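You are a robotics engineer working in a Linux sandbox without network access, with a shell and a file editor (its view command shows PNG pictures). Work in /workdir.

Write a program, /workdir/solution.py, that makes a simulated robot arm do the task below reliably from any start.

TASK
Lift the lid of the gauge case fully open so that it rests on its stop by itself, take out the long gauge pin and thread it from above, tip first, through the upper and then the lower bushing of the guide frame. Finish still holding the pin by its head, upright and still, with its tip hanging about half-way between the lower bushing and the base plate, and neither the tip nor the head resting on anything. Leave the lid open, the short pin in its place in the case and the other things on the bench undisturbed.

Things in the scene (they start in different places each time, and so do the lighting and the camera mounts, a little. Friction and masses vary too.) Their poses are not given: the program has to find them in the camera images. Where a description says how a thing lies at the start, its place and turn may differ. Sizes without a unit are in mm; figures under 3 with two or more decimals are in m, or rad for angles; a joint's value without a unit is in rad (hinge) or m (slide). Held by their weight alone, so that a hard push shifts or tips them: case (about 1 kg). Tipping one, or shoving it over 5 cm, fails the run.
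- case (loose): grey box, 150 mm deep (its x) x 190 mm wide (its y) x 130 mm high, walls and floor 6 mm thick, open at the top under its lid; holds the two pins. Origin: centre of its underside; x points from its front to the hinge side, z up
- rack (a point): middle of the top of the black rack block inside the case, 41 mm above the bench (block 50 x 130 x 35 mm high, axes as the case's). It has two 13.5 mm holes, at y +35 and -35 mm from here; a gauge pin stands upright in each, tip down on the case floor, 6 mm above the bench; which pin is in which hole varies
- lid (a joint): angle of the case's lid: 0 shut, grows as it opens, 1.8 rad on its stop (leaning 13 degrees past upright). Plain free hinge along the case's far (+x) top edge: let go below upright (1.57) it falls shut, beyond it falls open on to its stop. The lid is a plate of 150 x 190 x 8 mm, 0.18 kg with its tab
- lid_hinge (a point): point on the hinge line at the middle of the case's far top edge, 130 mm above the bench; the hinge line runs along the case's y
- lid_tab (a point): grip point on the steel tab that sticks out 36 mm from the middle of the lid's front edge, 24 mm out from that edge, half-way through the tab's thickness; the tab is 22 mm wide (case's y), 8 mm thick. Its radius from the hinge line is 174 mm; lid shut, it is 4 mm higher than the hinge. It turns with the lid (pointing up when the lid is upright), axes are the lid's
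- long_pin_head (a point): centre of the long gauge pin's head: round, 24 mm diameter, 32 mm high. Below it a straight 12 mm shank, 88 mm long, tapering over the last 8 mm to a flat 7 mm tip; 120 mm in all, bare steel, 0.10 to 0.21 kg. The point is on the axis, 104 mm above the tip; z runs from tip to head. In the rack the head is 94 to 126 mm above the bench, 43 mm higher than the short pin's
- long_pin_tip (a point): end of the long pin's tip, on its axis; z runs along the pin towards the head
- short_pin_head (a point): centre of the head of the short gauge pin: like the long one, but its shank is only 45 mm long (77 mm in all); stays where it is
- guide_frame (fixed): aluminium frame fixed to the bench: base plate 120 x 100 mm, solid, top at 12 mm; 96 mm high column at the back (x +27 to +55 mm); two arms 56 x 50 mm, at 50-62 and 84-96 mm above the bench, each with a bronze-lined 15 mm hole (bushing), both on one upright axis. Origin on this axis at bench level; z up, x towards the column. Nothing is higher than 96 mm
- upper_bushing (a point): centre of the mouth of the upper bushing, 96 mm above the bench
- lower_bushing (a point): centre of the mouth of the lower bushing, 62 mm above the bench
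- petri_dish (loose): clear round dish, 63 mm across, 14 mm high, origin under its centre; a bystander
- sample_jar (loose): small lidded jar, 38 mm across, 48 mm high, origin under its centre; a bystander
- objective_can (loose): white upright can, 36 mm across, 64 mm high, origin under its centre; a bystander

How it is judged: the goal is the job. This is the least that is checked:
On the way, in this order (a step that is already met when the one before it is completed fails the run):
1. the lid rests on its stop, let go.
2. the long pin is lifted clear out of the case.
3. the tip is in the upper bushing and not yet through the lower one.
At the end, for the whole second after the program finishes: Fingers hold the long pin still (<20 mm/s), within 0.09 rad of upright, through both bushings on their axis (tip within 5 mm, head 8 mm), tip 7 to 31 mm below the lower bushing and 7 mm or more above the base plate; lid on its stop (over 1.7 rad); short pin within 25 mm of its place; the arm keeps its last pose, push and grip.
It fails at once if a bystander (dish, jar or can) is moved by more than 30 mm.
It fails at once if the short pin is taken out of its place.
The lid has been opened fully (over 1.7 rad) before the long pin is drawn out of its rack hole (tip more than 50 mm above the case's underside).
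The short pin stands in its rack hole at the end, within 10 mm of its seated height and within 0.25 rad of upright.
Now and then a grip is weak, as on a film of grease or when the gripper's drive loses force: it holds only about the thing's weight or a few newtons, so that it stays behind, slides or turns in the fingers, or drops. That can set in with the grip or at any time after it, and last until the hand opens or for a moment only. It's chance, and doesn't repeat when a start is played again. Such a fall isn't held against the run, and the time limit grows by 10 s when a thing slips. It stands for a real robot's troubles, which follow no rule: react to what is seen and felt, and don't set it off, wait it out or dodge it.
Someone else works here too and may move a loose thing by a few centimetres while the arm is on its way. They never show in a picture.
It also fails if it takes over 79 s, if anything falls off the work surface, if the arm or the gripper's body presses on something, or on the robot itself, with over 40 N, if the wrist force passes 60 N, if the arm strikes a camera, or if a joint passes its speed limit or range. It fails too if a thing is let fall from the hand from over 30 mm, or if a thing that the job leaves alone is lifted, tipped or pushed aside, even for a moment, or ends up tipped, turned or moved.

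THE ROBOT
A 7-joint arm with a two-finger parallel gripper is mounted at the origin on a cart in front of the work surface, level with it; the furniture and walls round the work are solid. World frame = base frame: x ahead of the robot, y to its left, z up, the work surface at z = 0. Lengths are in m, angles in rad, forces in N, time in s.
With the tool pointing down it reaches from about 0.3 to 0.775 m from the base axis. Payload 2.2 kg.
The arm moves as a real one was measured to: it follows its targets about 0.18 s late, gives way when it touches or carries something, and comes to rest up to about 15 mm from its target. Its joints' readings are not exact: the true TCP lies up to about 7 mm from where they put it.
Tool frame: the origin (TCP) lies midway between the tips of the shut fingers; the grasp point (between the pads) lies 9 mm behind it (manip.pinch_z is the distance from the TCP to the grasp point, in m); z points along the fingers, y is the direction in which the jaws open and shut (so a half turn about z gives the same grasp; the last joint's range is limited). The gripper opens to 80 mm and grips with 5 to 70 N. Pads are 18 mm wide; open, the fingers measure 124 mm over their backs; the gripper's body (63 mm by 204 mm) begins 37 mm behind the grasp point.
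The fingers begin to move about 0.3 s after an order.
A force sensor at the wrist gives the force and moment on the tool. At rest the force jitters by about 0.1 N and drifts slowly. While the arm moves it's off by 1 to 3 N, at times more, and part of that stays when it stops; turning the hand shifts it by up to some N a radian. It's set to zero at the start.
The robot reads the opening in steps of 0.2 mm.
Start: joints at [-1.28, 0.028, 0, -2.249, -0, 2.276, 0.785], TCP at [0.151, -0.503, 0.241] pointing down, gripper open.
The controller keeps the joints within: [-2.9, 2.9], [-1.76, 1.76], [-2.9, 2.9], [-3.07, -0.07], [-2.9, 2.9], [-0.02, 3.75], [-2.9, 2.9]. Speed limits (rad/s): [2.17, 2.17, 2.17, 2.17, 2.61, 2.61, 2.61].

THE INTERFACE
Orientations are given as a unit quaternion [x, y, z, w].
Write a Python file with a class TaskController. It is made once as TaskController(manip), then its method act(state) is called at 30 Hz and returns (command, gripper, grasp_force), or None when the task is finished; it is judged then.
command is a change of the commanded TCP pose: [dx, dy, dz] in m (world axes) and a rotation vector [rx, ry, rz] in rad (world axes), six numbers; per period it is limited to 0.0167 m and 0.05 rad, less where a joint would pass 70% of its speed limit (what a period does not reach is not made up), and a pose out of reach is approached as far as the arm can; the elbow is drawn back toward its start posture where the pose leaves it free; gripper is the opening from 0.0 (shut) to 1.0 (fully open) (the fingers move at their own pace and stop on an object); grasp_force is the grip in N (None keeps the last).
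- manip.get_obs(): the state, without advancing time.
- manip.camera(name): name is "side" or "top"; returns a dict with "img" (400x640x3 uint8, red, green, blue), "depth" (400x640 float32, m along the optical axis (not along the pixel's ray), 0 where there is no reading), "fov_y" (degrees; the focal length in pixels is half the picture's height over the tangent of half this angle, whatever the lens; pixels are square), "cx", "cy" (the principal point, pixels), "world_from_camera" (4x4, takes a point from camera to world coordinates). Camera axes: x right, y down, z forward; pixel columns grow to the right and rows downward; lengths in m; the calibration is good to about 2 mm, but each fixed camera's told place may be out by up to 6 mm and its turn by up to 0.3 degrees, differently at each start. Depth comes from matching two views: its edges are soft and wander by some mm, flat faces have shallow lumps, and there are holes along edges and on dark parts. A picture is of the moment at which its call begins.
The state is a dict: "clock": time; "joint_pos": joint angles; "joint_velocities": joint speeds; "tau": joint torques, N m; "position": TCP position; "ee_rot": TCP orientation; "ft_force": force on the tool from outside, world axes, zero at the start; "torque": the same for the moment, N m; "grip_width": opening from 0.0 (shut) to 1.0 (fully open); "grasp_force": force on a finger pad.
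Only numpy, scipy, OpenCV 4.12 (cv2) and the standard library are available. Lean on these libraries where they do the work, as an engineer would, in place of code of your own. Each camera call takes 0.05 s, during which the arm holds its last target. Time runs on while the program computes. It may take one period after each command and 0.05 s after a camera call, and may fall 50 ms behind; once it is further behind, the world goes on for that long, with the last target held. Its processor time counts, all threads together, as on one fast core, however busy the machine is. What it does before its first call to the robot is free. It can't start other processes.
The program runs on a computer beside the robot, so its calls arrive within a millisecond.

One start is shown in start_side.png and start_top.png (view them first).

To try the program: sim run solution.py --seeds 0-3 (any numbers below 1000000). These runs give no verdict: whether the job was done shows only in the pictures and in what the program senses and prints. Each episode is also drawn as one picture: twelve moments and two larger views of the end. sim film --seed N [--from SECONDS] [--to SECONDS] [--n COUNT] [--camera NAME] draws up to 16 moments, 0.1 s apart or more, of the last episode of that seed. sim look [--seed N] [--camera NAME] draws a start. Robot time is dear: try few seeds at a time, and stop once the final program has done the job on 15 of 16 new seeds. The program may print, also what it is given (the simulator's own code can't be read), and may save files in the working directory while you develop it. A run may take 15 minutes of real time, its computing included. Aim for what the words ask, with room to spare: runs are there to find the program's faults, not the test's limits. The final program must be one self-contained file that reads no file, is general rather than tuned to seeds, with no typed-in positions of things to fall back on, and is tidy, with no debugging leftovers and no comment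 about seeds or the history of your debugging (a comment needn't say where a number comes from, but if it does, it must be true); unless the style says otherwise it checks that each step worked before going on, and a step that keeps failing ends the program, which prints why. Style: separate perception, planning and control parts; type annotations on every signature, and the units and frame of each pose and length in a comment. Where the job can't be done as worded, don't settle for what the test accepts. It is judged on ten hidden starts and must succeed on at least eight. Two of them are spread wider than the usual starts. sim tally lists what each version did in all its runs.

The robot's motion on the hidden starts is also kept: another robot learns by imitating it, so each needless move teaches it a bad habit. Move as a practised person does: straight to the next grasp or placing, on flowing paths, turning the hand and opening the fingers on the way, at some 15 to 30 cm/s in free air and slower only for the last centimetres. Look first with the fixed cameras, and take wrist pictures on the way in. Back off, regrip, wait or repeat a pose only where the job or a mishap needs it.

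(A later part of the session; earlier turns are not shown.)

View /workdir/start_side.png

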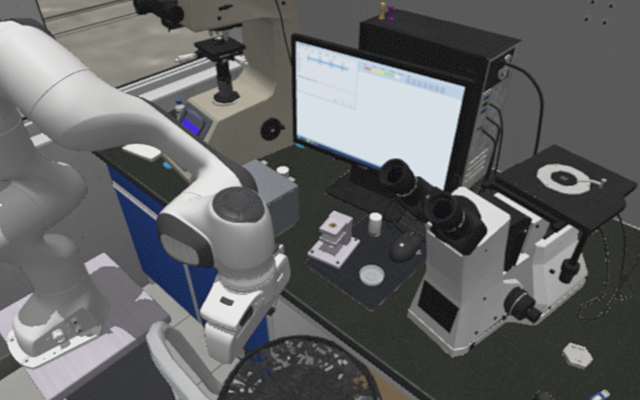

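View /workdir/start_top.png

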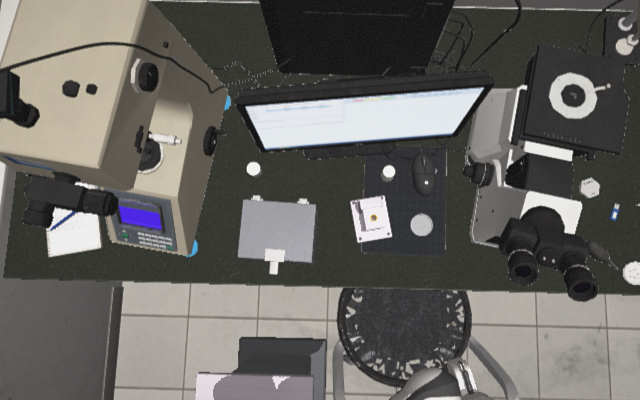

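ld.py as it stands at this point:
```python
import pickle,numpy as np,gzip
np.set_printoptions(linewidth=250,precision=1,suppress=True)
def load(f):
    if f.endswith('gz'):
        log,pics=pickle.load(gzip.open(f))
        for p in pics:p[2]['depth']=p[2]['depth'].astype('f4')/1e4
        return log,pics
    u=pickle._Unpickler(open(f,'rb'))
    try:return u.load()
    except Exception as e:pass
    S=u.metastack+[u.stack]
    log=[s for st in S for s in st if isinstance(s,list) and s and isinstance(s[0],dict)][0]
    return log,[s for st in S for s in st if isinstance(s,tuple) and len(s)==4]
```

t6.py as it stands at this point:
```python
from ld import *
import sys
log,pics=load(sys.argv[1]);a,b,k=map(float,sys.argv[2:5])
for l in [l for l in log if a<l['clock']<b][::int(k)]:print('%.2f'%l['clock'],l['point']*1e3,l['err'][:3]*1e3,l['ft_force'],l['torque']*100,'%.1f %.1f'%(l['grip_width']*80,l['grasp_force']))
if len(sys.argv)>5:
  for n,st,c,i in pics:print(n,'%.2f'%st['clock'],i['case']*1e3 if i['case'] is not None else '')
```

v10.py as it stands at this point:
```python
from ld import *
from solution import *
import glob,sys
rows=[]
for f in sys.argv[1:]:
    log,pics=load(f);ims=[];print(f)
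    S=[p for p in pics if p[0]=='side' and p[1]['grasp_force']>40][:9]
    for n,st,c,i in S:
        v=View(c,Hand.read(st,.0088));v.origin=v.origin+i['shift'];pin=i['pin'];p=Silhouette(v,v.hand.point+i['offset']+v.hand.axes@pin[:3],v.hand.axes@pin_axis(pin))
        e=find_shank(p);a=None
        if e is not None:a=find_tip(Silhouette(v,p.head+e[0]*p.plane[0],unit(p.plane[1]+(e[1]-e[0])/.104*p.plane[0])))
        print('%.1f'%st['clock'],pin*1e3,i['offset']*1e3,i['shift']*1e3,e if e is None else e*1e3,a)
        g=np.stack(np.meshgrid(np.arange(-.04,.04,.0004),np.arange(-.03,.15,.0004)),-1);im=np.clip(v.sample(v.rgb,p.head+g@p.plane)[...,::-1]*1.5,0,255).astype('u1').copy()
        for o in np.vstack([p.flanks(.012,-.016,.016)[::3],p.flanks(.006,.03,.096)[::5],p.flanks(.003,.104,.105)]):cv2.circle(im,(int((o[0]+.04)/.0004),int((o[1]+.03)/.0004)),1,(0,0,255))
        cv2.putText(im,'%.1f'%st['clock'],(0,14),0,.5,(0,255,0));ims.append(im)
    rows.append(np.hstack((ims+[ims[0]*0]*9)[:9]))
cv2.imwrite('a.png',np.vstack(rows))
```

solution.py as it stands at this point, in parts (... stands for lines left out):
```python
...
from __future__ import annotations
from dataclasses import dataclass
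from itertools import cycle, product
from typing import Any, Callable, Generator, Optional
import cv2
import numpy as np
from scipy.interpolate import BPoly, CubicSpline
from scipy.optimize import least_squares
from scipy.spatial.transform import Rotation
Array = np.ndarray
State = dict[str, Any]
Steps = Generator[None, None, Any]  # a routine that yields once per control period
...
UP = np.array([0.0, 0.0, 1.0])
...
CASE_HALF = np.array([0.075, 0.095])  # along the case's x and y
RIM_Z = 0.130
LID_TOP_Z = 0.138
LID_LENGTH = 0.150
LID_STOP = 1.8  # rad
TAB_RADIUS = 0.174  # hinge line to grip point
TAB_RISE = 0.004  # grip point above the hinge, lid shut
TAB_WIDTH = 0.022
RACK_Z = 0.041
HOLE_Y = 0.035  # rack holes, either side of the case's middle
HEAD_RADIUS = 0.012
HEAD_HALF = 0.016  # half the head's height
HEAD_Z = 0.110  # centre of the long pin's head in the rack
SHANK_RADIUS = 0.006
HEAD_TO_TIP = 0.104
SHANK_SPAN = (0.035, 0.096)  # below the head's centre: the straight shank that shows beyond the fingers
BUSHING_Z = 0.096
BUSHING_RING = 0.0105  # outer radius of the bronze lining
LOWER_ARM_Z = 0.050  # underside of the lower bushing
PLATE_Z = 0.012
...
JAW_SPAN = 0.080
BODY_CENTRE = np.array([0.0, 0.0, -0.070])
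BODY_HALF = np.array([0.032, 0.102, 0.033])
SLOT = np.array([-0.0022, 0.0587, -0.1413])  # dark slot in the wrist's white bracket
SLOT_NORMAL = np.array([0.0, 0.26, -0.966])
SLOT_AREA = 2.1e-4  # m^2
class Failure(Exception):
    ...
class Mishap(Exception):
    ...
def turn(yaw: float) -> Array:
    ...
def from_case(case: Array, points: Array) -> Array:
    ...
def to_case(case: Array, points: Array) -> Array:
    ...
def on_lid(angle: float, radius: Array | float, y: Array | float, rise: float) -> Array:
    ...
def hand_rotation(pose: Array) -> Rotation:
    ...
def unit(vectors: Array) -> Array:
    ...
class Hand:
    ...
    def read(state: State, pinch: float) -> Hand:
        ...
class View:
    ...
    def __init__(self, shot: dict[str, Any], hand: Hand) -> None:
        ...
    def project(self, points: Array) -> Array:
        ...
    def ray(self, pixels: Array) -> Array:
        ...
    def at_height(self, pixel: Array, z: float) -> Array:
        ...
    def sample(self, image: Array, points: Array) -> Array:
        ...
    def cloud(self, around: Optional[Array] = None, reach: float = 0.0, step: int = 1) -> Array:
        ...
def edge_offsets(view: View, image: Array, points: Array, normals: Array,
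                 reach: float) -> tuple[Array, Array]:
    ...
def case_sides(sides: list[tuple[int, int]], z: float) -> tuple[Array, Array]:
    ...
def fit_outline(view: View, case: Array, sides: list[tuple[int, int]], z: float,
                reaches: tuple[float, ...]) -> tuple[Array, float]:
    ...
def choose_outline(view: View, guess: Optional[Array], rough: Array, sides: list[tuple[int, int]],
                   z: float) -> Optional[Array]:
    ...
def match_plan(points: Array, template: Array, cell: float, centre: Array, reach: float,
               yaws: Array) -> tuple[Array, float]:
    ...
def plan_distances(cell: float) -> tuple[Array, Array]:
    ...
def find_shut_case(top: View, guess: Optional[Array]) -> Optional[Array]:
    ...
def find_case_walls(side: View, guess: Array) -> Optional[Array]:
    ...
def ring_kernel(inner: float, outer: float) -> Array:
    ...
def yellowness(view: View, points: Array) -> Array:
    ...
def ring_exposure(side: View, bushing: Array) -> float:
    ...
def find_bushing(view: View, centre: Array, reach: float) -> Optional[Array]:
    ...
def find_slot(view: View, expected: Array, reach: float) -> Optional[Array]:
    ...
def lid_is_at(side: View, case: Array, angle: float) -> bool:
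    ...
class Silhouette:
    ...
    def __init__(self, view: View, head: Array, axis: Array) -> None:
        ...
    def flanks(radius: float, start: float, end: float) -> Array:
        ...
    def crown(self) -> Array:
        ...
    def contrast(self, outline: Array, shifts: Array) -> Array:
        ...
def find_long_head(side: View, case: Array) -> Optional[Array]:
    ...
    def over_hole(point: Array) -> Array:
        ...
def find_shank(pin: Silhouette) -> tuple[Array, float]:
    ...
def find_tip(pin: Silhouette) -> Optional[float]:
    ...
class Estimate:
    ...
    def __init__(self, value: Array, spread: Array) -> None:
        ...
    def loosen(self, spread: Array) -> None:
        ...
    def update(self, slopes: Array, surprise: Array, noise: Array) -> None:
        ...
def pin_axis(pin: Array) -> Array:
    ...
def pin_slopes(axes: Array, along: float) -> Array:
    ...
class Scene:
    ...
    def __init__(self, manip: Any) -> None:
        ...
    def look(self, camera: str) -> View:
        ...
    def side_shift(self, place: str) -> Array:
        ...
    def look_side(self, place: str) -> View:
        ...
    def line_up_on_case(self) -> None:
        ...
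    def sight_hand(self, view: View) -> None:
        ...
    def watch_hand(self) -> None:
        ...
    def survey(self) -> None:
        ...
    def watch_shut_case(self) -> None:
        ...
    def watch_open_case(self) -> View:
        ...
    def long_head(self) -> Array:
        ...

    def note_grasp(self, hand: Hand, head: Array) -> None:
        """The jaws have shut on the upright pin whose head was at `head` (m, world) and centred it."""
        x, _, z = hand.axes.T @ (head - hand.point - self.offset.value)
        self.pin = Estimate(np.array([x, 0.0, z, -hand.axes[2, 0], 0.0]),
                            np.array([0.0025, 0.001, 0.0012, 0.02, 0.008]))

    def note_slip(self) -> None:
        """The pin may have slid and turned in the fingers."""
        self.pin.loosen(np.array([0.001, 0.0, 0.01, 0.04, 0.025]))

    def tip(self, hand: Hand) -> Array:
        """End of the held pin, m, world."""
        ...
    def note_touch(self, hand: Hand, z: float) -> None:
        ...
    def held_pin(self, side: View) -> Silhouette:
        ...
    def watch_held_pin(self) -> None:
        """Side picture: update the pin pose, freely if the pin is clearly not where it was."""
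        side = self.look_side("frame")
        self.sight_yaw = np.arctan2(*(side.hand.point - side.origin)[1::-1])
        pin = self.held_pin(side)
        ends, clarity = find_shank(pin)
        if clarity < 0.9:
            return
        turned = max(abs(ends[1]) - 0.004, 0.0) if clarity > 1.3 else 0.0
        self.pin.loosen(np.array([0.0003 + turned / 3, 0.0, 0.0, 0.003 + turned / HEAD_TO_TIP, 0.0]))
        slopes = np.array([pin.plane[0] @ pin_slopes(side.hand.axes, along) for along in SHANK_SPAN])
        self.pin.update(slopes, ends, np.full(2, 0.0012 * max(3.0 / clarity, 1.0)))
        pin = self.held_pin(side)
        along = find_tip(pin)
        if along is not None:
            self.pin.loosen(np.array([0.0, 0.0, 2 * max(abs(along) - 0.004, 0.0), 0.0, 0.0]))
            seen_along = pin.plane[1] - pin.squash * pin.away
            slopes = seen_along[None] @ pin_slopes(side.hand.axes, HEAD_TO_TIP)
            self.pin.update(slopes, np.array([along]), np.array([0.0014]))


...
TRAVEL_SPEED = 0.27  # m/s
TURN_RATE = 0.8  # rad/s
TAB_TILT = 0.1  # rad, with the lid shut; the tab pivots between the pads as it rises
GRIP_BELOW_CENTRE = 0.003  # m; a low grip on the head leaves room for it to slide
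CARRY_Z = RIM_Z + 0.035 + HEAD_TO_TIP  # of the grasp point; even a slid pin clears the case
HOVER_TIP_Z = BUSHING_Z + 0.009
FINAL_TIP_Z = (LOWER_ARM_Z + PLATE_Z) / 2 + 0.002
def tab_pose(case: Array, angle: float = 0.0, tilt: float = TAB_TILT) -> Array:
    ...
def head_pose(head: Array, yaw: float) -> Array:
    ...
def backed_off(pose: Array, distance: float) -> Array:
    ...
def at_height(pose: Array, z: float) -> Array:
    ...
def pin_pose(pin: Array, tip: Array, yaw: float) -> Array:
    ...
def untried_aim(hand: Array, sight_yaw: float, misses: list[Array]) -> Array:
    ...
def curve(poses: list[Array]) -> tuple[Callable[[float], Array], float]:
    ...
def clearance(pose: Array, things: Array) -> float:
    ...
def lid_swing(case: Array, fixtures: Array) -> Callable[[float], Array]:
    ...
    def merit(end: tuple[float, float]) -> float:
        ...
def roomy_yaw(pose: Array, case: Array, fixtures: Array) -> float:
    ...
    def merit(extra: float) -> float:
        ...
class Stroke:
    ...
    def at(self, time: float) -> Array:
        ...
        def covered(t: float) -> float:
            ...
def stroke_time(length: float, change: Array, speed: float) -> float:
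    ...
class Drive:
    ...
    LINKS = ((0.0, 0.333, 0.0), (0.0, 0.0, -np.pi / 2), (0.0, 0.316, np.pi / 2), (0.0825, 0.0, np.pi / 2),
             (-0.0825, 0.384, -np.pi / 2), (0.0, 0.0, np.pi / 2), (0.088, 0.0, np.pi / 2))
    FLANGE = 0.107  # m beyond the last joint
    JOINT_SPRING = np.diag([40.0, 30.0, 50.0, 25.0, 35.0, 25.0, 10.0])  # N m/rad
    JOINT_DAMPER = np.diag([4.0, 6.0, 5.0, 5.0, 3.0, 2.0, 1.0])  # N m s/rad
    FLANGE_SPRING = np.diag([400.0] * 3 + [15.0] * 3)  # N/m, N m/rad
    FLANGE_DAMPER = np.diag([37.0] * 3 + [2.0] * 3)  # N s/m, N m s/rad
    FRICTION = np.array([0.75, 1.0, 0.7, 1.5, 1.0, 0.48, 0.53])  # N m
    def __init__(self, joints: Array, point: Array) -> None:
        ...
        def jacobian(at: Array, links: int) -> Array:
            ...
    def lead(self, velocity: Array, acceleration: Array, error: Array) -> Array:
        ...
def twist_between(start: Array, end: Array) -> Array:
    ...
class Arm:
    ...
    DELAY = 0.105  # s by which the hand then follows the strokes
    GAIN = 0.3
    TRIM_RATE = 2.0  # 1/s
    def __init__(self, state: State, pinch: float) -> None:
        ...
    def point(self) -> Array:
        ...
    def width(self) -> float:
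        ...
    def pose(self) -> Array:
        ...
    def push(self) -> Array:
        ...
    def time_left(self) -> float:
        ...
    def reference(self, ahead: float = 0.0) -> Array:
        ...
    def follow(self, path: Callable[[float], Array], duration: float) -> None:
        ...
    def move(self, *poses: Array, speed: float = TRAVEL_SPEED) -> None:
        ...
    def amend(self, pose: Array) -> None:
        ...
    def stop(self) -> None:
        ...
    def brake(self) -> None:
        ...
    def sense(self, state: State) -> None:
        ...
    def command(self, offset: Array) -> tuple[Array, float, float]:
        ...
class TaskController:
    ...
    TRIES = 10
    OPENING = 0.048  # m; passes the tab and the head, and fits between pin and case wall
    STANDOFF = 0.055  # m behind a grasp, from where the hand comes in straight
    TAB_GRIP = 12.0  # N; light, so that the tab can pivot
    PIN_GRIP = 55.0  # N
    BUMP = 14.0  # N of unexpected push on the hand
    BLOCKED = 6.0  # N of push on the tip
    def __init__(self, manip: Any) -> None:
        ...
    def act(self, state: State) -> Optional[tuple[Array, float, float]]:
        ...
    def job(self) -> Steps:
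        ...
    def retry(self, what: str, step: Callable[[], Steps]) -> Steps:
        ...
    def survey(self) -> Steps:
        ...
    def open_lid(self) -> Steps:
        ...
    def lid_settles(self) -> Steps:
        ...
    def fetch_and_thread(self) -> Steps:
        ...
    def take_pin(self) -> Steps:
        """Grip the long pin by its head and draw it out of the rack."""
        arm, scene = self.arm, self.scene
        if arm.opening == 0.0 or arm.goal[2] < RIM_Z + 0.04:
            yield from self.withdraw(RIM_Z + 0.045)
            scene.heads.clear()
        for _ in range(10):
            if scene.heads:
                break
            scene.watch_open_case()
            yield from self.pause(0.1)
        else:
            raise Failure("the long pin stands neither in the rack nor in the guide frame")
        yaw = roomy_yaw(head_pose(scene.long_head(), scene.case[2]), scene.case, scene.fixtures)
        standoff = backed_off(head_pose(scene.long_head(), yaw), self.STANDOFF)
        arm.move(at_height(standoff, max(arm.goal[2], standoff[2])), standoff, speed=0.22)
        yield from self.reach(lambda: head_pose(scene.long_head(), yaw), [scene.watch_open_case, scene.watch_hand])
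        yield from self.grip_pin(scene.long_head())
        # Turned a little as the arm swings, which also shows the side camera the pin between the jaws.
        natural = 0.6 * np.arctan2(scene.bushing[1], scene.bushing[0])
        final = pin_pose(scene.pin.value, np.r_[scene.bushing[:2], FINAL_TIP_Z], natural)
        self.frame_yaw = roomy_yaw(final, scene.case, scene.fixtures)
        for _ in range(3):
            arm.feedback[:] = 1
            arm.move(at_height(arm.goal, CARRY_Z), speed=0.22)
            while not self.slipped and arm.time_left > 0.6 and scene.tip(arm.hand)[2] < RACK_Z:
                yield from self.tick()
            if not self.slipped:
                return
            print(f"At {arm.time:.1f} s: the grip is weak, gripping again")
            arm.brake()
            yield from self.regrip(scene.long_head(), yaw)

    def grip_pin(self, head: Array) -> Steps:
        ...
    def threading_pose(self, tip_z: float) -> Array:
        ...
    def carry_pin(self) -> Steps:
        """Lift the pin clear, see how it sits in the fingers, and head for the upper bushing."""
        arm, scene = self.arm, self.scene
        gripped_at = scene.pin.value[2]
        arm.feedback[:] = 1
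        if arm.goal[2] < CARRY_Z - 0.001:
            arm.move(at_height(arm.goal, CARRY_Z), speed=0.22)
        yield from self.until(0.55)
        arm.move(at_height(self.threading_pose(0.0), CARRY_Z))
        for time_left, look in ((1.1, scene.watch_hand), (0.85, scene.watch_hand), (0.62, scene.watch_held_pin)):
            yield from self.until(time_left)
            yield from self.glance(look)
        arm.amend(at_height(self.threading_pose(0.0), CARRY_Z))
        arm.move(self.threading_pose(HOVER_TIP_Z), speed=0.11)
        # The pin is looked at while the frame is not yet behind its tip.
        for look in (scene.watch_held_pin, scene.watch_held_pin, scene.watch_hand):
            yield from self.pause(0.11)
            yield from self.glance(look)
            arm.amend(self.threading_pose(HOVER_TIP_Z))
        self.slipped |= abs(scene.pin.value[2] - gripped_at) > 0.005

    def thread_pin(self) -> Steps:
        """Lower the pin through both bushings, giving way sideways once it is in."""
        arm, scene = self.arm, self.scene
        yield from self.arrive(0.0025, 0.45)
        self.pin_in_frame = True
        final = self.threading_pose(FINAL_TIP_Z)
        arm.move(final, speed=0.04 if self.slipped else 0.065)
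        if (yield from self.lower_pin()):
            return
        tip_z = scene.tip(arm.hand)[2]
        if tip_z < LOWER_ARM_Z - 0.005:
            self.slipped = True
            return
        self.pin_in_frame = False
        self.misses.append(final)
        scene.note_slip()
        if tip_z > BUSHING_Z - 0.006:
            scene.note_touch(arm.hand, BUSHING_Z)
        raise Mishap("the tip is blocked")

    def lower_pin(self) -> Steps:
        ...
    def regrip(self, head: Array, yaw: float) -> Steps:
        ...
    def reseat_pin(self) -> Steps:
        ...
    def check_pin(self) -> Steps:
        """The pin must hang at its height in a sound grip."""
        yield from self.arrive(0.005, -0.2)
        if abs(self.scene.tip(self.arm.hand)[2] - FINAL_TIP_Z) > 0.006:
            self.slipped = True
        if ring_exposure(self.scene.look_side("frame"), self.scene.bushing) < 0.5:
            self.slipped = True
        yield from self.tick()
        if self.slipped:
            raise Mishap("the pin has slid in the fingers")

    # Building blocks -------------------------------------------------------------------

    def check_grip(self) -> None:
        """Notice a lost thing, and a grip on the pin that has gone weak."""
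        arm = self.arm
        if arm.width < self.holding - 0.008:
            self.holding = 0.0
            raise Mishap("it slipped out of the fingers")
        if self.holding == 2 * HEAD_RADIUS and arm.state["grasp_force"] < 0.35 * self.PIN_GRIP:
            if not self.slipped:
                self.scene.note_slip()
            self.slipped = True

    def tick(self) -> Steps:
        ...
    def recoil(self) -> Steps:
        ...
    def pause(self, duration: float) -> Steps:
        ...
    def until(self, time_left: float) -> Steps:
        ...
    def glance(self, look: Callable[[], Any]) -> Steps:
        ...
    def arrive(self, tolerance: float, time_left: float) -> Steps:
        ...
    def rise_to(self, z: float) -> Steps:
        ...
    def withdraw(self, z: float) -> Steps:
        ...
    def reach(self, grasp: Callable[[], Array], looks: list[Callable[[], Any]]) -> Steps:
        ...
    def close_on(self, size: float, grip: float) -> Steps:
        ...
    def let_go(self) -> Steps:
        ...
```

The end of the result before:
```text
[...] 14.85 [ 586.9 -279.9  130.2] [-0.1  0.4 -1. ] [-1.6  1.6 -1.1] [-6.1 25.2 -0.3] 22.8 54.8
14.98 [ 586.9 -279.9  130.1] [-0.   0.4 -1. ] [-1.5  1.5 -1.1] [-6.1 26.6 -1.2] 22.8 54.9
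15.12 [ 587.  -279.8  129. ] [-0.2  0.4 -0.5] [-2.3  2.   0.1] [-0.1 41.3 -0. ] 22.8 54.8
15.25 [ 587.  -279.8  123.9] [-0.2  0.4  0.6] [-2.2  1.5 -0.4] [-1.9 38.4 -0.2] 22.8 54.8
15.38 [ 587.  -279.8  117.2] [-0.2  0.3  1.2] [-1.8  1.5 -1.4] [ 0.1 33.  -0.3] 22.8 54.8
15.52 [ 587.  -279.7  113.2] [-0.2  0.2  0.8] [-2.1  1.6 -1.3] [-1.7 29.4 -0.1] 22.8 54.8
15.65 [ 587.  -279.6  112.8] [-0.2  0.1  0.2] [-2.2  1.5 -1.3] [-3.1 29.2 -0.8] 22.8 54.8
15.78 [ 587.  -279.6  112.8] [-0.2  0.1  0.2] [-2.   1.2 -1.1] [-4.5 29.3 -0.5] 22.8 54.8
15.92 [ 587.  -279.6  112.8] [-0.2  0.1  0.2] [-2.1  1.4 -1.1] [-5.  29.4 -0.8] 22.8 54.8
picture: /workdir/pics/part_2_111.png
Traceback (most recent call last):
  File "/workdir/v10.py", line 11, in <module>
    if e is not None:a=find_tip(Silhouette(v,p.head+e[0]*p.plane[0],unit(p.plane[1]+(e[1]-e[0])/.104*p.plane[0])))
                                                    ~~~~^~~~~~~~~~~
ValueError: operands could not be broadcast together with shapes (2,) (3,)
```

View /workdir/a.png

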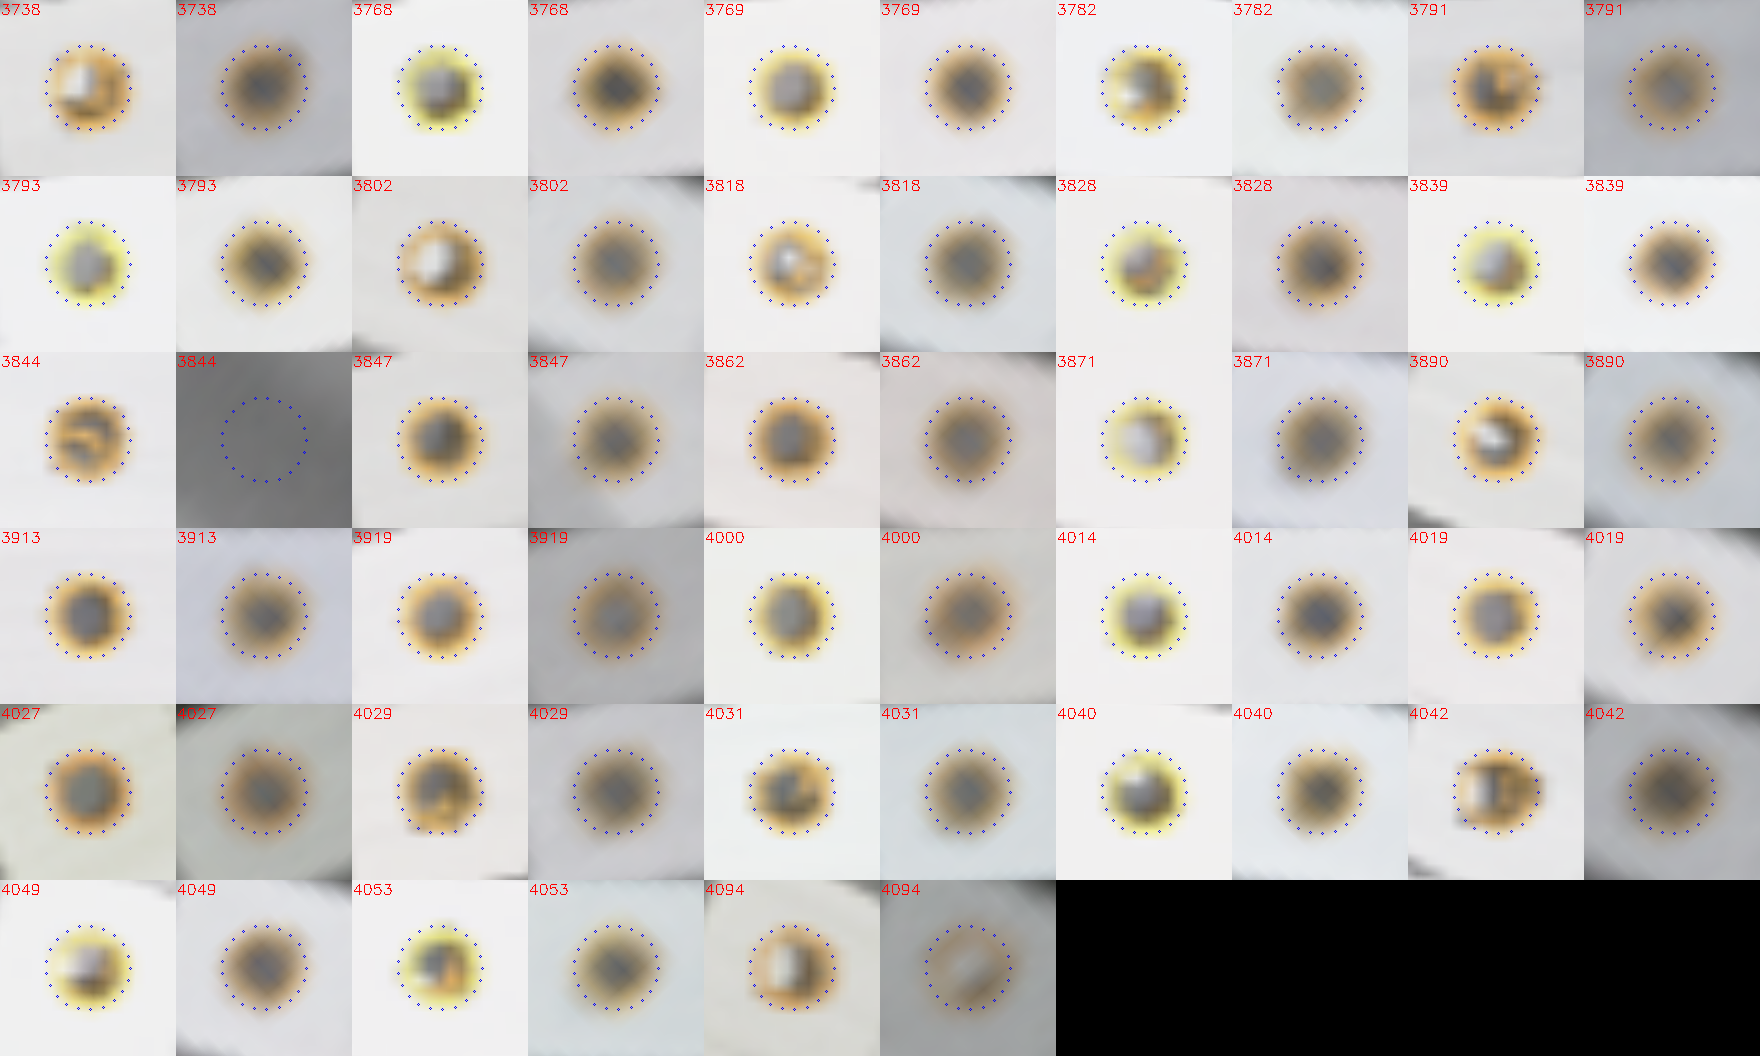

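```bash
cd /workdir && python - <<'E'
s=open('v10.py').read()
s=s.replace("e=find_shank(p);a=None","e,cl=find_shank(p);a=None;e=np.array([e[0]-(e[1]-e[0])*35/61,e[1]+(e[1]-e[0])*8/61]);print('%.1f'%cl,end=' ')")
open('v10.py','w').write(s)
E
python v10.py data/r_4092_2305.gz data/r_3890_2264.gz data/r_3865_2257.gz
```

View /workdir/a.png

```text
data/r_4092_2305.gz
2.2 11.3 [-0.5  0.  -2.5 -1.4  0. ] [ 1.4 -2.5 -0.9] [-11.9  -7.    0. ] [3.4 6.8] -0.004999999999999969
1.4 11.5 [ -3.3  -0.4 -10.1 -30.8  -2.5] [ 0.9 -2.  -1.6] [-11.9  -7.    0. ] [ 0.7 -4.4] 0.0030000000000000382
3.9 11.6 [ -3.2  -0.4  -8.7 -23.2  -2.1] [ 1.1 -2.3 -1.9] [-11.9  -7.    0. ] [-3.6 -1.9] None
0.3 18.1 [-0.5  0.  -3.6 -4.   0. ] [ 1.5 -2.3 -2.4] [-11.9  -7.    0. ] [-3.6 -0.2] None
0.1 18.1 [-0.5  0.  -3.6 -4.   0. ] [ 1.  -2.8 -3.5] [-11.9  -7.    0. ] [-2.9 -0.3] None
data/r_3890_2264.gz
2.1 11.1 [-0.4  0.  -2.8 -1.6  0. ] [-6.5 -1.3 -1.9] [-10.2  -7.7   0. ] [-1.6  1.8] 3.5561831257524545e-17
1.3 11.3 [-1.  -0.2 -2.9 -7.6 -1.3] [-5.9 -1.8 -2.1] [-10.2  -7.7   0. ] [-0.3  0.6] 0.0045000000000000396
4.4 11.4 [ -1.6   0.3  -2.3 -12.9   1.4] [-5.6 -2.2 -2.2] [-10.2  -7.7   0. ] [-0.5 -0.5] 3.5561831257524545e-17
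0.1 13.9 [ -1.3   0.3  -2.2 -14.6   1.3] [-5.1 -2.1 -2.5] [-10.2  -7.7   0. ] [-9.   8.9] None
0.1 14.0 [ -1.3   0.3  -2.2 -14.6   1.3] [-6.  -1.9 -3.3] [-10.2  -7.7   0. ] [ 4.6 -3.1] None
data/r_3865_2257.gz
0.8 11.2 [-0.2  0.  -2.8 -1.1  0. ] [-1.6  2.5 -2. ] [-8.   2.8  0. ] [0.4 2.1] -0.002999999999999967
2.3 11.4 [-0.2  0.  -2.8 -1.1  0. ] [-1.8  2.6 -2.6] [-8.   2.8  0. ] [0. 0.] -0.001999999999999966
1.1 11.6 [-0.3 -0.4 -3.4  0.8 -2.3] [-1.5  2.3 -2.7] [-8.   2.8  0. ] [ 2.4 -0.2] -0.0004999999999999649
0.5 14.0 [-0.4 -0.5 -3.6  2.  -3. ] [-1.2  2.3 -3. ] [-8.   2.8  0. ] [-3.7  7.4] None
0.6 14.1 [-0.4 -0.5 -3.6  2.  -3. ] [-1.6  2.4 -3.3] [-8.   2.8  0. ] [-4.2  6.9] None
```

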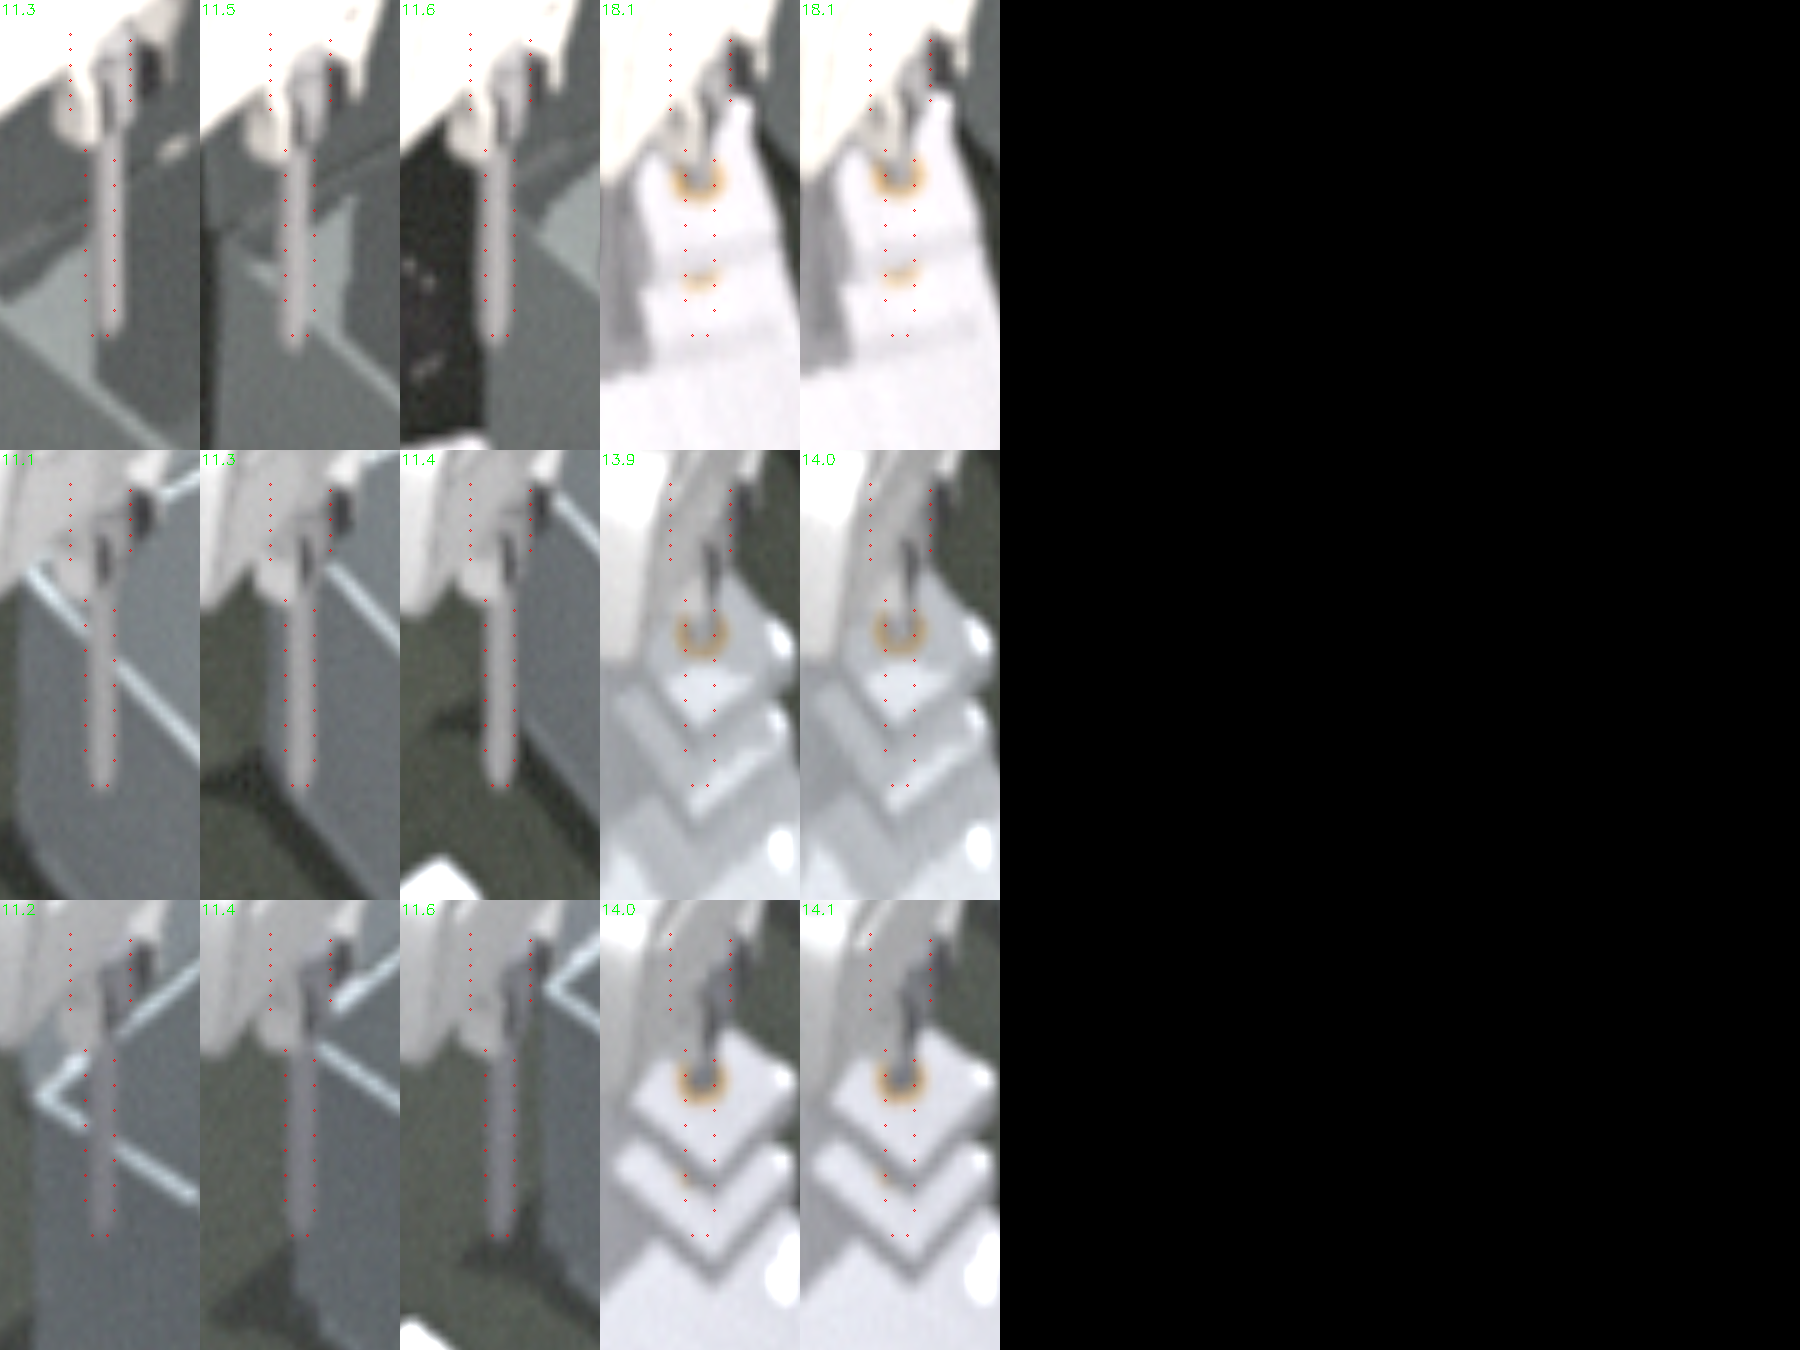

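```bash
cd /workdir && cat > u7.py <<'E'
from ld import *
import glob,os
from multiprocessing import Pool
def one(f):
    log,pics=load(f);o=[]
    for k in range(1,len(log)-8):
        l=log[k]
        if l['grip_width']*80<28<=log[k-1]['grip_width']*80 and l['point'][2]<.12:o.append(f[7:16]+' %.1f '%l['clock']+' '.join('%4.1f/%2.0f'%(m['grip_width']*80,m['grasp_force']) for m in log[k-1:k+8]))
    return '\n'.join(o)
print('\n'.join(Pool(4).map(one,sorted(glob.glob('data/r_*gz')))))
E
python u7.py
```

```text
3738_2298 9.4 29.1/ 0 25.7/ 0 23.0/55 23.0/55 23.0/54 23.0/55 23.0/55 23.0/55 23.0/55
3738_2298 16.3 29.1/ 0 25.7/ 0 23.0/54 23.0/54 23.0/54 23.0/54 23.0/54 23.0/54 23.0/54
3744_2206 9.2 29.1/ 0 25.7/ 0 23.0/55 22.8/55 22.8/55 22.8/55 22.8/55 22.8/55 22.8/55
3768_2227 9.4 29.1/ 0 25.7/ 1 23.0/55 22.8/55 22.8/55 22.8/55 22.8/55 22.8/55 22.8/55
3768_2227 17.6 29.1/ 0 25.7/ 0 23.0/55 22.8/55 22.8/55 22.8/55 22.8/55 22.8/55 22.8/55
3769_2226 9.7 29.1/ 0 25.7/ 0 23.0/55 22.8/55 22.8/55 22.8/55 22.8/55 22.8/55 22.8/55
3782_2114 9.3 29.1/ 0 25.7/ 0 23.0/55 22.8/55 22.8/55 22.8/55 22.8/55 22.8/55 22.8/55
3791_2220 9.4 29.1/ 0 25.7/ 0 23.0/55 22.8/55 22.8/55 22.8/55 22.8/55 22.8/55 22.8/55
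3793_2178 9.5 29.1/ 0 25.7/ 0 23.3/54 23.3/54 23.3/54 23.3/54 23.3/54 23.3/54 23.3/54
3802_2193 9.4 29.1/ 0 25.7/ 0 23.0/55 22.8/55 22.8/55 22.8/55 22.8/55 22.8/55 22.8/55
3818_2401 9.3 29.1/ 0 25.7/ 0 23.0/55 22.8/55 22.8/55 22.8/55 22.8/55 22.8/55 22.8/55
3828_2334 9.5 29.1/ 0 25.7/ 0 23.0/55 22.8/54 22.8/54 22.8/54 22.8/54 22.8/54 22.8/54
3839_2256 9.4 29.1/ 0 25.7/ 0 23.0/55 22.8/55 22.8/55 22.8/55 22.8/55 22.8/55 23.0/31
3839_2256 12.7 29.1/ 0 25.7/ 0 23.0/55 22.8/55 22.8/55 22.8/55 22.8/55 22.8/55 22.8/55
3844_2270 8.9 29.1/ 0 25.7/ 1 23.0/55 22.8/55 22.8/55 22.8/55 22.8/55 22.8/55 22.8/55
3847_2062 9.3 29.1/ 0 25.7/ 0 23.0/55 22.8/55 22.8/55 22.8/55 22.8/55 22.8/55 22.8/55
3862_2171 9.3 29.1/ 0 25.7/ 0 22.8/54 22.8/55 22.8/55 22.8/55 22.8/55 22.8/55 22.8/55
3865_2257 9.3 29.1/ 0 25.7/ 0 23.0/55 22.8/55 22.8/55 22.8/55 22.8/55 22.8/55 22.8/55
3871_2365 9.5 29.1/ 0 25.7/ 0 23.0/55 22.8/55 22.8/55 22.8/55 22.8/55 22.8/55 22.8/55
3890_2237 10.0 29.1/ 0 25.7/ 0 23.0/55 22.8/54 22.8/54 22.8/54 22.8/54 22.8/54 22.8/54
3890_2264 9.2 29.1/ 0 25.7/ 0 23.0/55 22.8/55 22.8/55 22.8/55 22.8/55 22.8/55 22.8/55
3913_2207 9.3 29.1/ 0 25.7/ 0 23.0/55 22.8/55 22.8/55 22.8/55 22.8/55 22.8/55 22.8/55
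3919_2215 9.2 29.1/ 0 25.7/ 0 23.3/54 23.0/53 23.0/53 23.0/53 23.0/53 23.0/53 23.0/53
4000_2098 14.0 29.1/ 0 25.7/ 0 23.0/55 22.8/55 22.8/55 22.8/55 22.8/55 22.8/55 22.8/55
4014_2176 9.2 29.1/ 0 25.7/ 0 23.0/55 22.8/54 22.8/54 22.8/54 22.8/54 22.8/54 22.8/54
4019_2286 9.5 29.1/ 0 25.7/ 0 23.0/55 22.8/55 22.8/55 22.8/55 22.8/55 22.8/55 22.8/55
4027_2162 9.8 29.1/ 0 25.7/ 0 23.0/55 23.0/54 23.0/54 23.0/54 23.0/54 23.0/54 23.0/54
4029_2055 9.7 29.1/ 0 25.7/ 0 23.0/55 23.0/54 23.0/54 23.0/54 23.0/54 23.0/54 23.0/54
4031_2319 9.4 29.1/ 0 25.7/ 0 23.0/55 22.8/55 22.8/55 22.8/55 22.8/55 22.8/55 22.8/55
4040_2073 9.1 29.1/ 0 25.7/ 0 23.3/53 23.3/53 23.3/53 23.3/53 23.3/53 23.0/41 23.3/13
4040_2073 12.6 29.1/ 0 25.7/ 0 23.3/54 23.3/54 23.3/54 23.3/54 23.3/54 23.3/54 23.3/54
4042_2242 9.6 29.1/ 0 25.7/ 0 23.0/55 23.0/54 23.0/54 23.0/54 23.0/54 23.0/54 23.0/54
4049_2180 9.4 29.1/ 0 25.7/ 0 23.0/54 23.0/54 23.0/54 23.0/54 23.0/54 23.0/54 23.0/54
4053_2254 9.3 29.1/ 0 25.7/ 0 23.0/55 22.8/55 22.8/55 22.8/55 22.8/55 22.8/55 22.8/55
4092_2305 9.7 29.1/ 0 25.7/ 0 23.0/55 22.8/55 22.8/55 22.8/55 22.8/55 22.8/55 22.8/55
4092_2305 17.1 29.1/ 0 25.7/ 0 23.0/55 22.8/55 22.8/55 22.8/55 22.8/55 22.8/55 22.8/55
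4094_2112 9.4 29.1/ 0 25.7/ 0 23.0/55 22.8/55 22.8/55 22.8/55 22.8/55 22.8/55 22.8/55
```

```bash
cd /workdir && python t6.py data/r_4092_2305.gz 15.9 18.3 3 | cut -c1-200; cat > u8.py <<'E'
from ld import *
from solution import *
import glob
from multiprocessing import Pool
def one(f):
    log,pics=load(f);o=f[7:16];ims=[]
    for n,st,c,i in pics[-2:]:
        if n!='side':continue
        v=View(c,Hand.read(st,.0088));v.origin=v.origin+i['shift'];b=i['bushing'];o+=' %.2f'%ring_exposure(v,b)
        o+=' ('+' '.join('%.2f'%ring_exposure(v,b+[x,y,0]) for x,y in((.001,0),(-.001,0),(0,.001),(0,-.001)))+')'
    return o+' z %.1f'%(log[-1]['point'][2]*1e3)
print('\n'.join(Pool(4).map(one,sorted(glob.glob('data/r_*gz')))))
E
python u8.py
```

```text
15.92 [ 587.  -279.6  112.8] [-0.2  0.1  0.2] [-2.1  1.4 -1.1] [-5.  29.4 -0.8] 22.8 54.8
16.02 [ 587.  -279.6  112.8] [-0.2  0.1  0.2] [-2.1  1.2 -1.2] [-5.5 28.3 -0.6] 22.8 54.8
16.12 [ 587.  -279.6  112.8] [-0.2  0.1  0.2] [-1.4  1.2 -0.7] [-4.3  1.3 -1.7] 24.0 0.2
16.22 [ 587.4 -279.1  112.9] [-0.5 -0.4  0.1] [-1.3  1.7  0.1] [-2.9  0.4 -1. ] 32.0 0.0
16.32 [ 587.7 -278.6  113. ] [-0.8 -0.8  0. ] [-1.   1.5 -0.1] [ 0.7  0.1 -0.9] 41.7 0.0
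16.42 [ 587.8 -279.3  113.2] [-1.  -0.1 -0.2] [-1.   1.5 -0.2] [ 1.5 -0.4 -0.4] 47.3 0.0
16.52 [ 587.4 -279.6  113.1] [-1.1  0.5 -0.1] [-1.   1.5  0.1] [-0.9 -1.5 -0. ] 48.0 0.0
16.62 [ 586.6 -279.2  112.9] [-1.1  0.5  0.1] [-0.9  1.6  0. ] [-2.3 -0.5 -1. ] 48.0 0.0
16.72 [ 586.1 -278.7  112.6] [-0.9  0.2  0.4] [-0.9  1.5 -0.2] [-2.  -0.1 -0.8] 48.0 0.0
16.82 [ 585.9 -278.4  112.5] [-0.8 -0.1  0.5] [-1.   1.4 -0. ] [-1.3 -0.3 -0.8] 46.8 0.0
16.92 [ 585.9 -278.3  112.4] [-0.7 -0.2  0.6] [-1.4  1.3  0.1] [-1.8 -0.3 -0.6] 38.8 0.0
17.02 [ 585.8 -278.3  112.4] [-0.6 -0.2  0.6] [-1.4  1.6 -0. ] [-1.4 -0.5 -1. ] 29.1 0.0
17.12 [ 585.8 -278.4  112.4] [-0.6 -0.1  0.6] [-1.1  1.9 -0. ] [ 7.5  0.7 -1.9] 22.8 54.8
17.22 [ 585.8 -278.4  112.4] [-0.6 -0.2  0.6] [-1.2  1.4 -0.2] [-2.8  5.  -0.6] 22.8 54.8
17.32 [ 585.7 -278.3  112.7] [-0.5 -0.2  0.7] [-1.   1.2 -2.2] [-2.9 -1.6 -0.8] 22.8 54.8
17.42 [ 585.2 -278.   114.8] [-0.1 -0.6  0.8] [-0.8  1.7 -2.2] [-2.7  1.1 -1.1] 22.8 54.8
17.52 [ 585.1 -277.8  119.7] [ 0.1 -0.7  0.5] [-1.4  1.2 -2.1] [-2.1 -1.  -0.2] 22.8 54.8
17.62 [ 585.1 -277.9  125.9] [ 0.  -0.7  0.3] [-1.2  1.4 -1.3] [-7.9  2.6 -0.7] 22.8 54.8
17.72 [ 585.1 -277.9  130.8] [ 0.1 -0.6  0.2] [-0.8  1.3 -1.2] [-8.6  2.3 -1. ] 22.8 54.8
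17.82 [ 585.1 -278.   133.3] [ 0.1 -0.6  0.3] [-1.1  1.5 -0.9] [-7.4  3.3 -0.2] 22.8 54.8
17.92 [ 585.1 -278.   133.6] [ 0.  -0.5  0.4] [-1.   1.2 -1.4] [-7.6  3.  -0.8] 22.8 54.8
18.02 [ 585.1 -278.   133.6] [ 0.  -0.5  0.4] [-1.1  1.2 -1.4] [-7.5  3.3 -0.9] 22.8 54.8
3738_2298 0.92 (0.85 1.12 0.82 1.05) 0.85 (0.80 1.03 0.77 0.96) z 132.7
3744_2206 0.72 (0.55 1.03 0.84 0.70) 0.72 (0.54 1.06 0.85 0.69) z 135.6
3768_2227 0.91 (0.80 1.07 0.74 1.10) 0.89 (0.77 1.07 0.74 1.07) z 132.6
3769_2226 1.54 (1.16 1.97 1.26 1.79) 1.59 (1.19 2.07 1.29 1.88) z 142.8
3782_2114 0.94 (0.95 0.99 0.85 1.09) 0.97 (0.99 1.05 0.92 1.15) z 131.8
3791_2220 0.85 (0.63 1.06 0.68 1.10) 0.84 (0.61 1.08 0.72 1.04) z 131.9
3793_2178 1.12 (0.86 1.39 0.92 1.36) 1.06 (0.85 1.32 0.87 1.36) z 133.2
3802_2193 1.43 (1.36 1.55 1.11 1.78) 1.38 (1.31 1.51 1.08 1.72) z 129.3
3818_2401 1.05 (1.01 1.20 0.89 1.28) 1.09 (1.03 1.23 0.95 1.27) z 133.4
3828_2334 0.95 (0.92 1.03 0.76 1.13) 0.86 (0.85 0.93 0.72 1.02) z 130.9
3839_2256 0.95 (0.84 1.33 0.79 1.40) 0.99 (0.87 1.37 0.80 1.48) z 133.5
3844_2270 1.06 (1.00 1.28 0.92 1.39) 0.98 (0.92 1.26 0.90 1.26) z 134.3
3847_2062 1.30 (1.07 1.67 1.40 1.27) 1.28 (1.08 1.61 1.38 1.25) z 133.9
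3862_2171 1.24 (1.14 1.31 0.83 1.77) 1.24 (1.14 1.32 0.82 1.76) z 133.6
3865_2257 1.05 (0.79 1.55 0.91 1.41) 1.06 (0.77 1.52 0.91 1.33) z 134.1
3871_2365 1.22 (1.23 1.10 0.94 1.43) 1.27 (1.27 1.17 0.97 1.49) z 133.7
3890_2237 1.03 (1.06 1.04 0.84 1.31) 1.01 (1.04 1.04 0.84 1.27) z 130.2
3890_2264 0.96 (0.74 1.31 0.79 1.24) 1.04 (0.72 1.40 0.85 1.24) z 135.4
3913_2207 1.11 (1.13 1.13 1.05 1.20) 1.12 (1.16 1.10 1.06 1.22) z 135.0
3919_2215 0.88 (0.84 1.11 0.90 1.03) 0.90 (0.83 1.14 0.95 1.01) z 132.6
4000_2098 1.01 (0.89 1.20 0.96 1.11) 0.95 (0.83 1.21 0.94 1.07) z 134.3
4014_2176 1.30 (1.16 1.55 1.43 1.22) 1.24 (1.14 1.46 1.36 1.18) z 134.8
4019_2286 1.18 (1.05 1.25 0.89 1.42) 1.23 (1.10 1.27 0.91 1.48) z 135.2
4027_2162 1.08 (0.85 1.19 0.81 1.23) 1.09 (0.87 1.20 0.80 1.27) z 132.8
4029_2055 1.17 (1.05 1.33 1.22 1.13) 1.24 (1.10 1.34 1.24 1.20) z 132.5
4031_2319 1.13 (0.91 1.28 1.07 1.05) 1.09 (0.88 1.23 1.04 1.01) z 132.9
4040_2073 1.02 (0.98 1.25 1.02 1.22) 1.01 (0.99 1.21 1.03 1.19) z 153.9
4042_2242 0.99 (0.99 1.04 0.97 1.07) 1.05 (1.06 1.10 1.05 1.12) z 132.7
4049_2180 1.14 (0.85 1.52 1.06 1.33) 1.21 (0.94 1.63 1.10 1.48) z 156.0
4053_2254 1.03 (0.88 1.13 0.88 1.10) 0.96 (0.82 1.06 0.83 1.04) z 133.4
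4092_2305 1.01 (0.82 1.21 0.78 1.24) 1.04 (0.84 1.24 0.82 1.26) z 133.3
4094_2112 0.96 (1.04 0.92 0.76 1.15) 0.85 (0.93 0.84 0.68 1.01) z 133.9
```

```bash
cd /workdir && python - <<'E'
s=open('solution.py').read()
def rep(a,b):
    global s
    assert s.count(a)==1,a
    s=s.replace(a,b)
rep("turned = max(abs(ends[1]) - 0.004, 0.0) if","turned = max(abs(ends[1]) - 0.005, 0.0) if")
rep('''        if along is not None:
            self.pin.loosen(np.array([0.0, 0.0, 2 * max(abs(along) - 0.004, 0.0), 0.0, 0.0]))''',
'''        # A hanging pin can slide down in the fingers, but not up.
        if along is not None and along > -0.002 - 2 * np.sqrt(self.pin.cov[2, 2]):
            self.pin.loosen(np.array([0.0, 0.0, 2 * max(along - 0.005, 0.0), 0.0, 0.0]))''')
rep('''        self.slipped |= abs(scene.pin.value[2] - gripped_at) > 0.005
''','''        if scene.pin.value[2] - gripped_at > 0.005:
            self.note_slip("the pin hangs lower in the fingers")
''')
rep('''        if tip_z < LOWER_ARM_Z - 0.005:
            self.slipped = True
''','''        if tip_z < LOWER_ARM_Z - 0.005:
            self.note_slip("the pin has touched down early")
''')
rep('''            print(f"At {arm.time:.1f} s: the grip is weak, gripping again")
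''','')
rep('''> 0.006:
            self.slipped = True
''','''> 0.006:
            self.note_slip("the tip is not at its height")
''')
rep('''< 0.5:
            self.slipped = True
''','''< 0.5:
            self.note_slip("the head has sunk to the frame")
''')
rep('''raise Mishap("the pin has slid in the fingers")''','''raise Mishap("the pin must be gripped afresh")''')
rep('''                self.scene.note_slip()
            self.slipped = True
''','''                self.scene.loosen_pin()
            self.note_slip("the grip is weak")
''')
rep("        scene.note_slip()\n","        scene.loosen_pin()\n")
rep("    def note_slip(self) -> None:","    def loosen_pin(self) -> None:")
rep('''    def check_grip(self)''','''    def note_slip(self, sign: str) -> None:
        """Mark the grip on the pin as one to be renewed, and say why."""
        if not self.slipped:
            print(f"At {self.arm.time:.1f} s: {sign}")
        self.slipped = True

    def check_grip(self)''')
open('solution.py','w').write(s)
E
grep -n "note_slip\|loosen_pin" solution.py; python rp.py | grep -e 4092 -e 3890_2264 -e 3865 | cut -c1-160; sim run solution.py --seeds 200-205 2>&1 | grep -v -e drawn -e printed| sed 's/peaks.*limit)://' | cut -c1-200
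```

```text
618:    def loosen_pin(self) -> None:
1135:            self.note_slip("the pin hangs lower in the fingers")
1148:            self.note_slip("the pin has touched down early")
1152:        scene.loosen_pin()
1198:            self.note_slip("the tip is not at its height")
1200:            self.note_slip("the head has sunk to the frame")
1207:    def note_slip(self, sign: str) -> None:
1221:                self.scene.loosen_pin()
1222:            self.note_slip("the grip is weak")
3865_2257 est grasp in case [-20.3   0.1 107.2] head x -20.5 ds [ 0.5 -0.6] pin [-0.4 -0.5 -3.5  1.6 -2.6] cpu 143
3890_2264 est grasp in case [-18.3   0.2 107.2] head x -18.8 ds [ 0.7 -0.4] pin [ -1.4   0.3  -2.3 -14.2   1.1] cpu 112
4092_2305 est grasp in case [-18.9   0.1 107.6] head x -19.4 ds [ 3.1 -1.2] pin [ -2.2  -0.4  -2.3 -13.5  -2.1] cpu 92
seed 200: ran (15.86 s, 0.06 s of it while the program computed)
   {'wrist_N': 3.43, 'joint_speed': 0.37}
    Done at 14.6 s: the tip hangs 21 mm above the base plate
seed 201: ran (16.32 s, 0.05 s of it while the program computed)
   {'wrist_N': 3.61, 'joint_speed': 0.47}
    Done at 15.0 s: the tip hangs 21 mm above the base plate
seed 202: ran (15.32 s, 0.06 s of it while the program computed)
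   {'wrist_N': 4.15, 'joint_speed': 0.36}
    Done at 14.0 s: the tip hangs 21 mm above the base plate
seed 203: ran (16.17 s, 0.07 s of it while the program computed)
   {'wrist_N': 4.01, 'joint_speed': 0.37}
    Done at 14.9 s: the tip hangs 20 mm above the base plate
seed 204: ran (15.57 s)
   {'wrist_N': 3.56, 'joint_speed': 0.48}
    Done at 14.3 s: the tip hangs 22 mm above the base plate
seed 205: ran (16.0 s, 0.07 s of it while the program computed)
   {'wrist_N': 3.71, 'joint_speed': 0.37}
    Done at 14.7 s: the tip hangs 21 mm above the base plate
6 run
```

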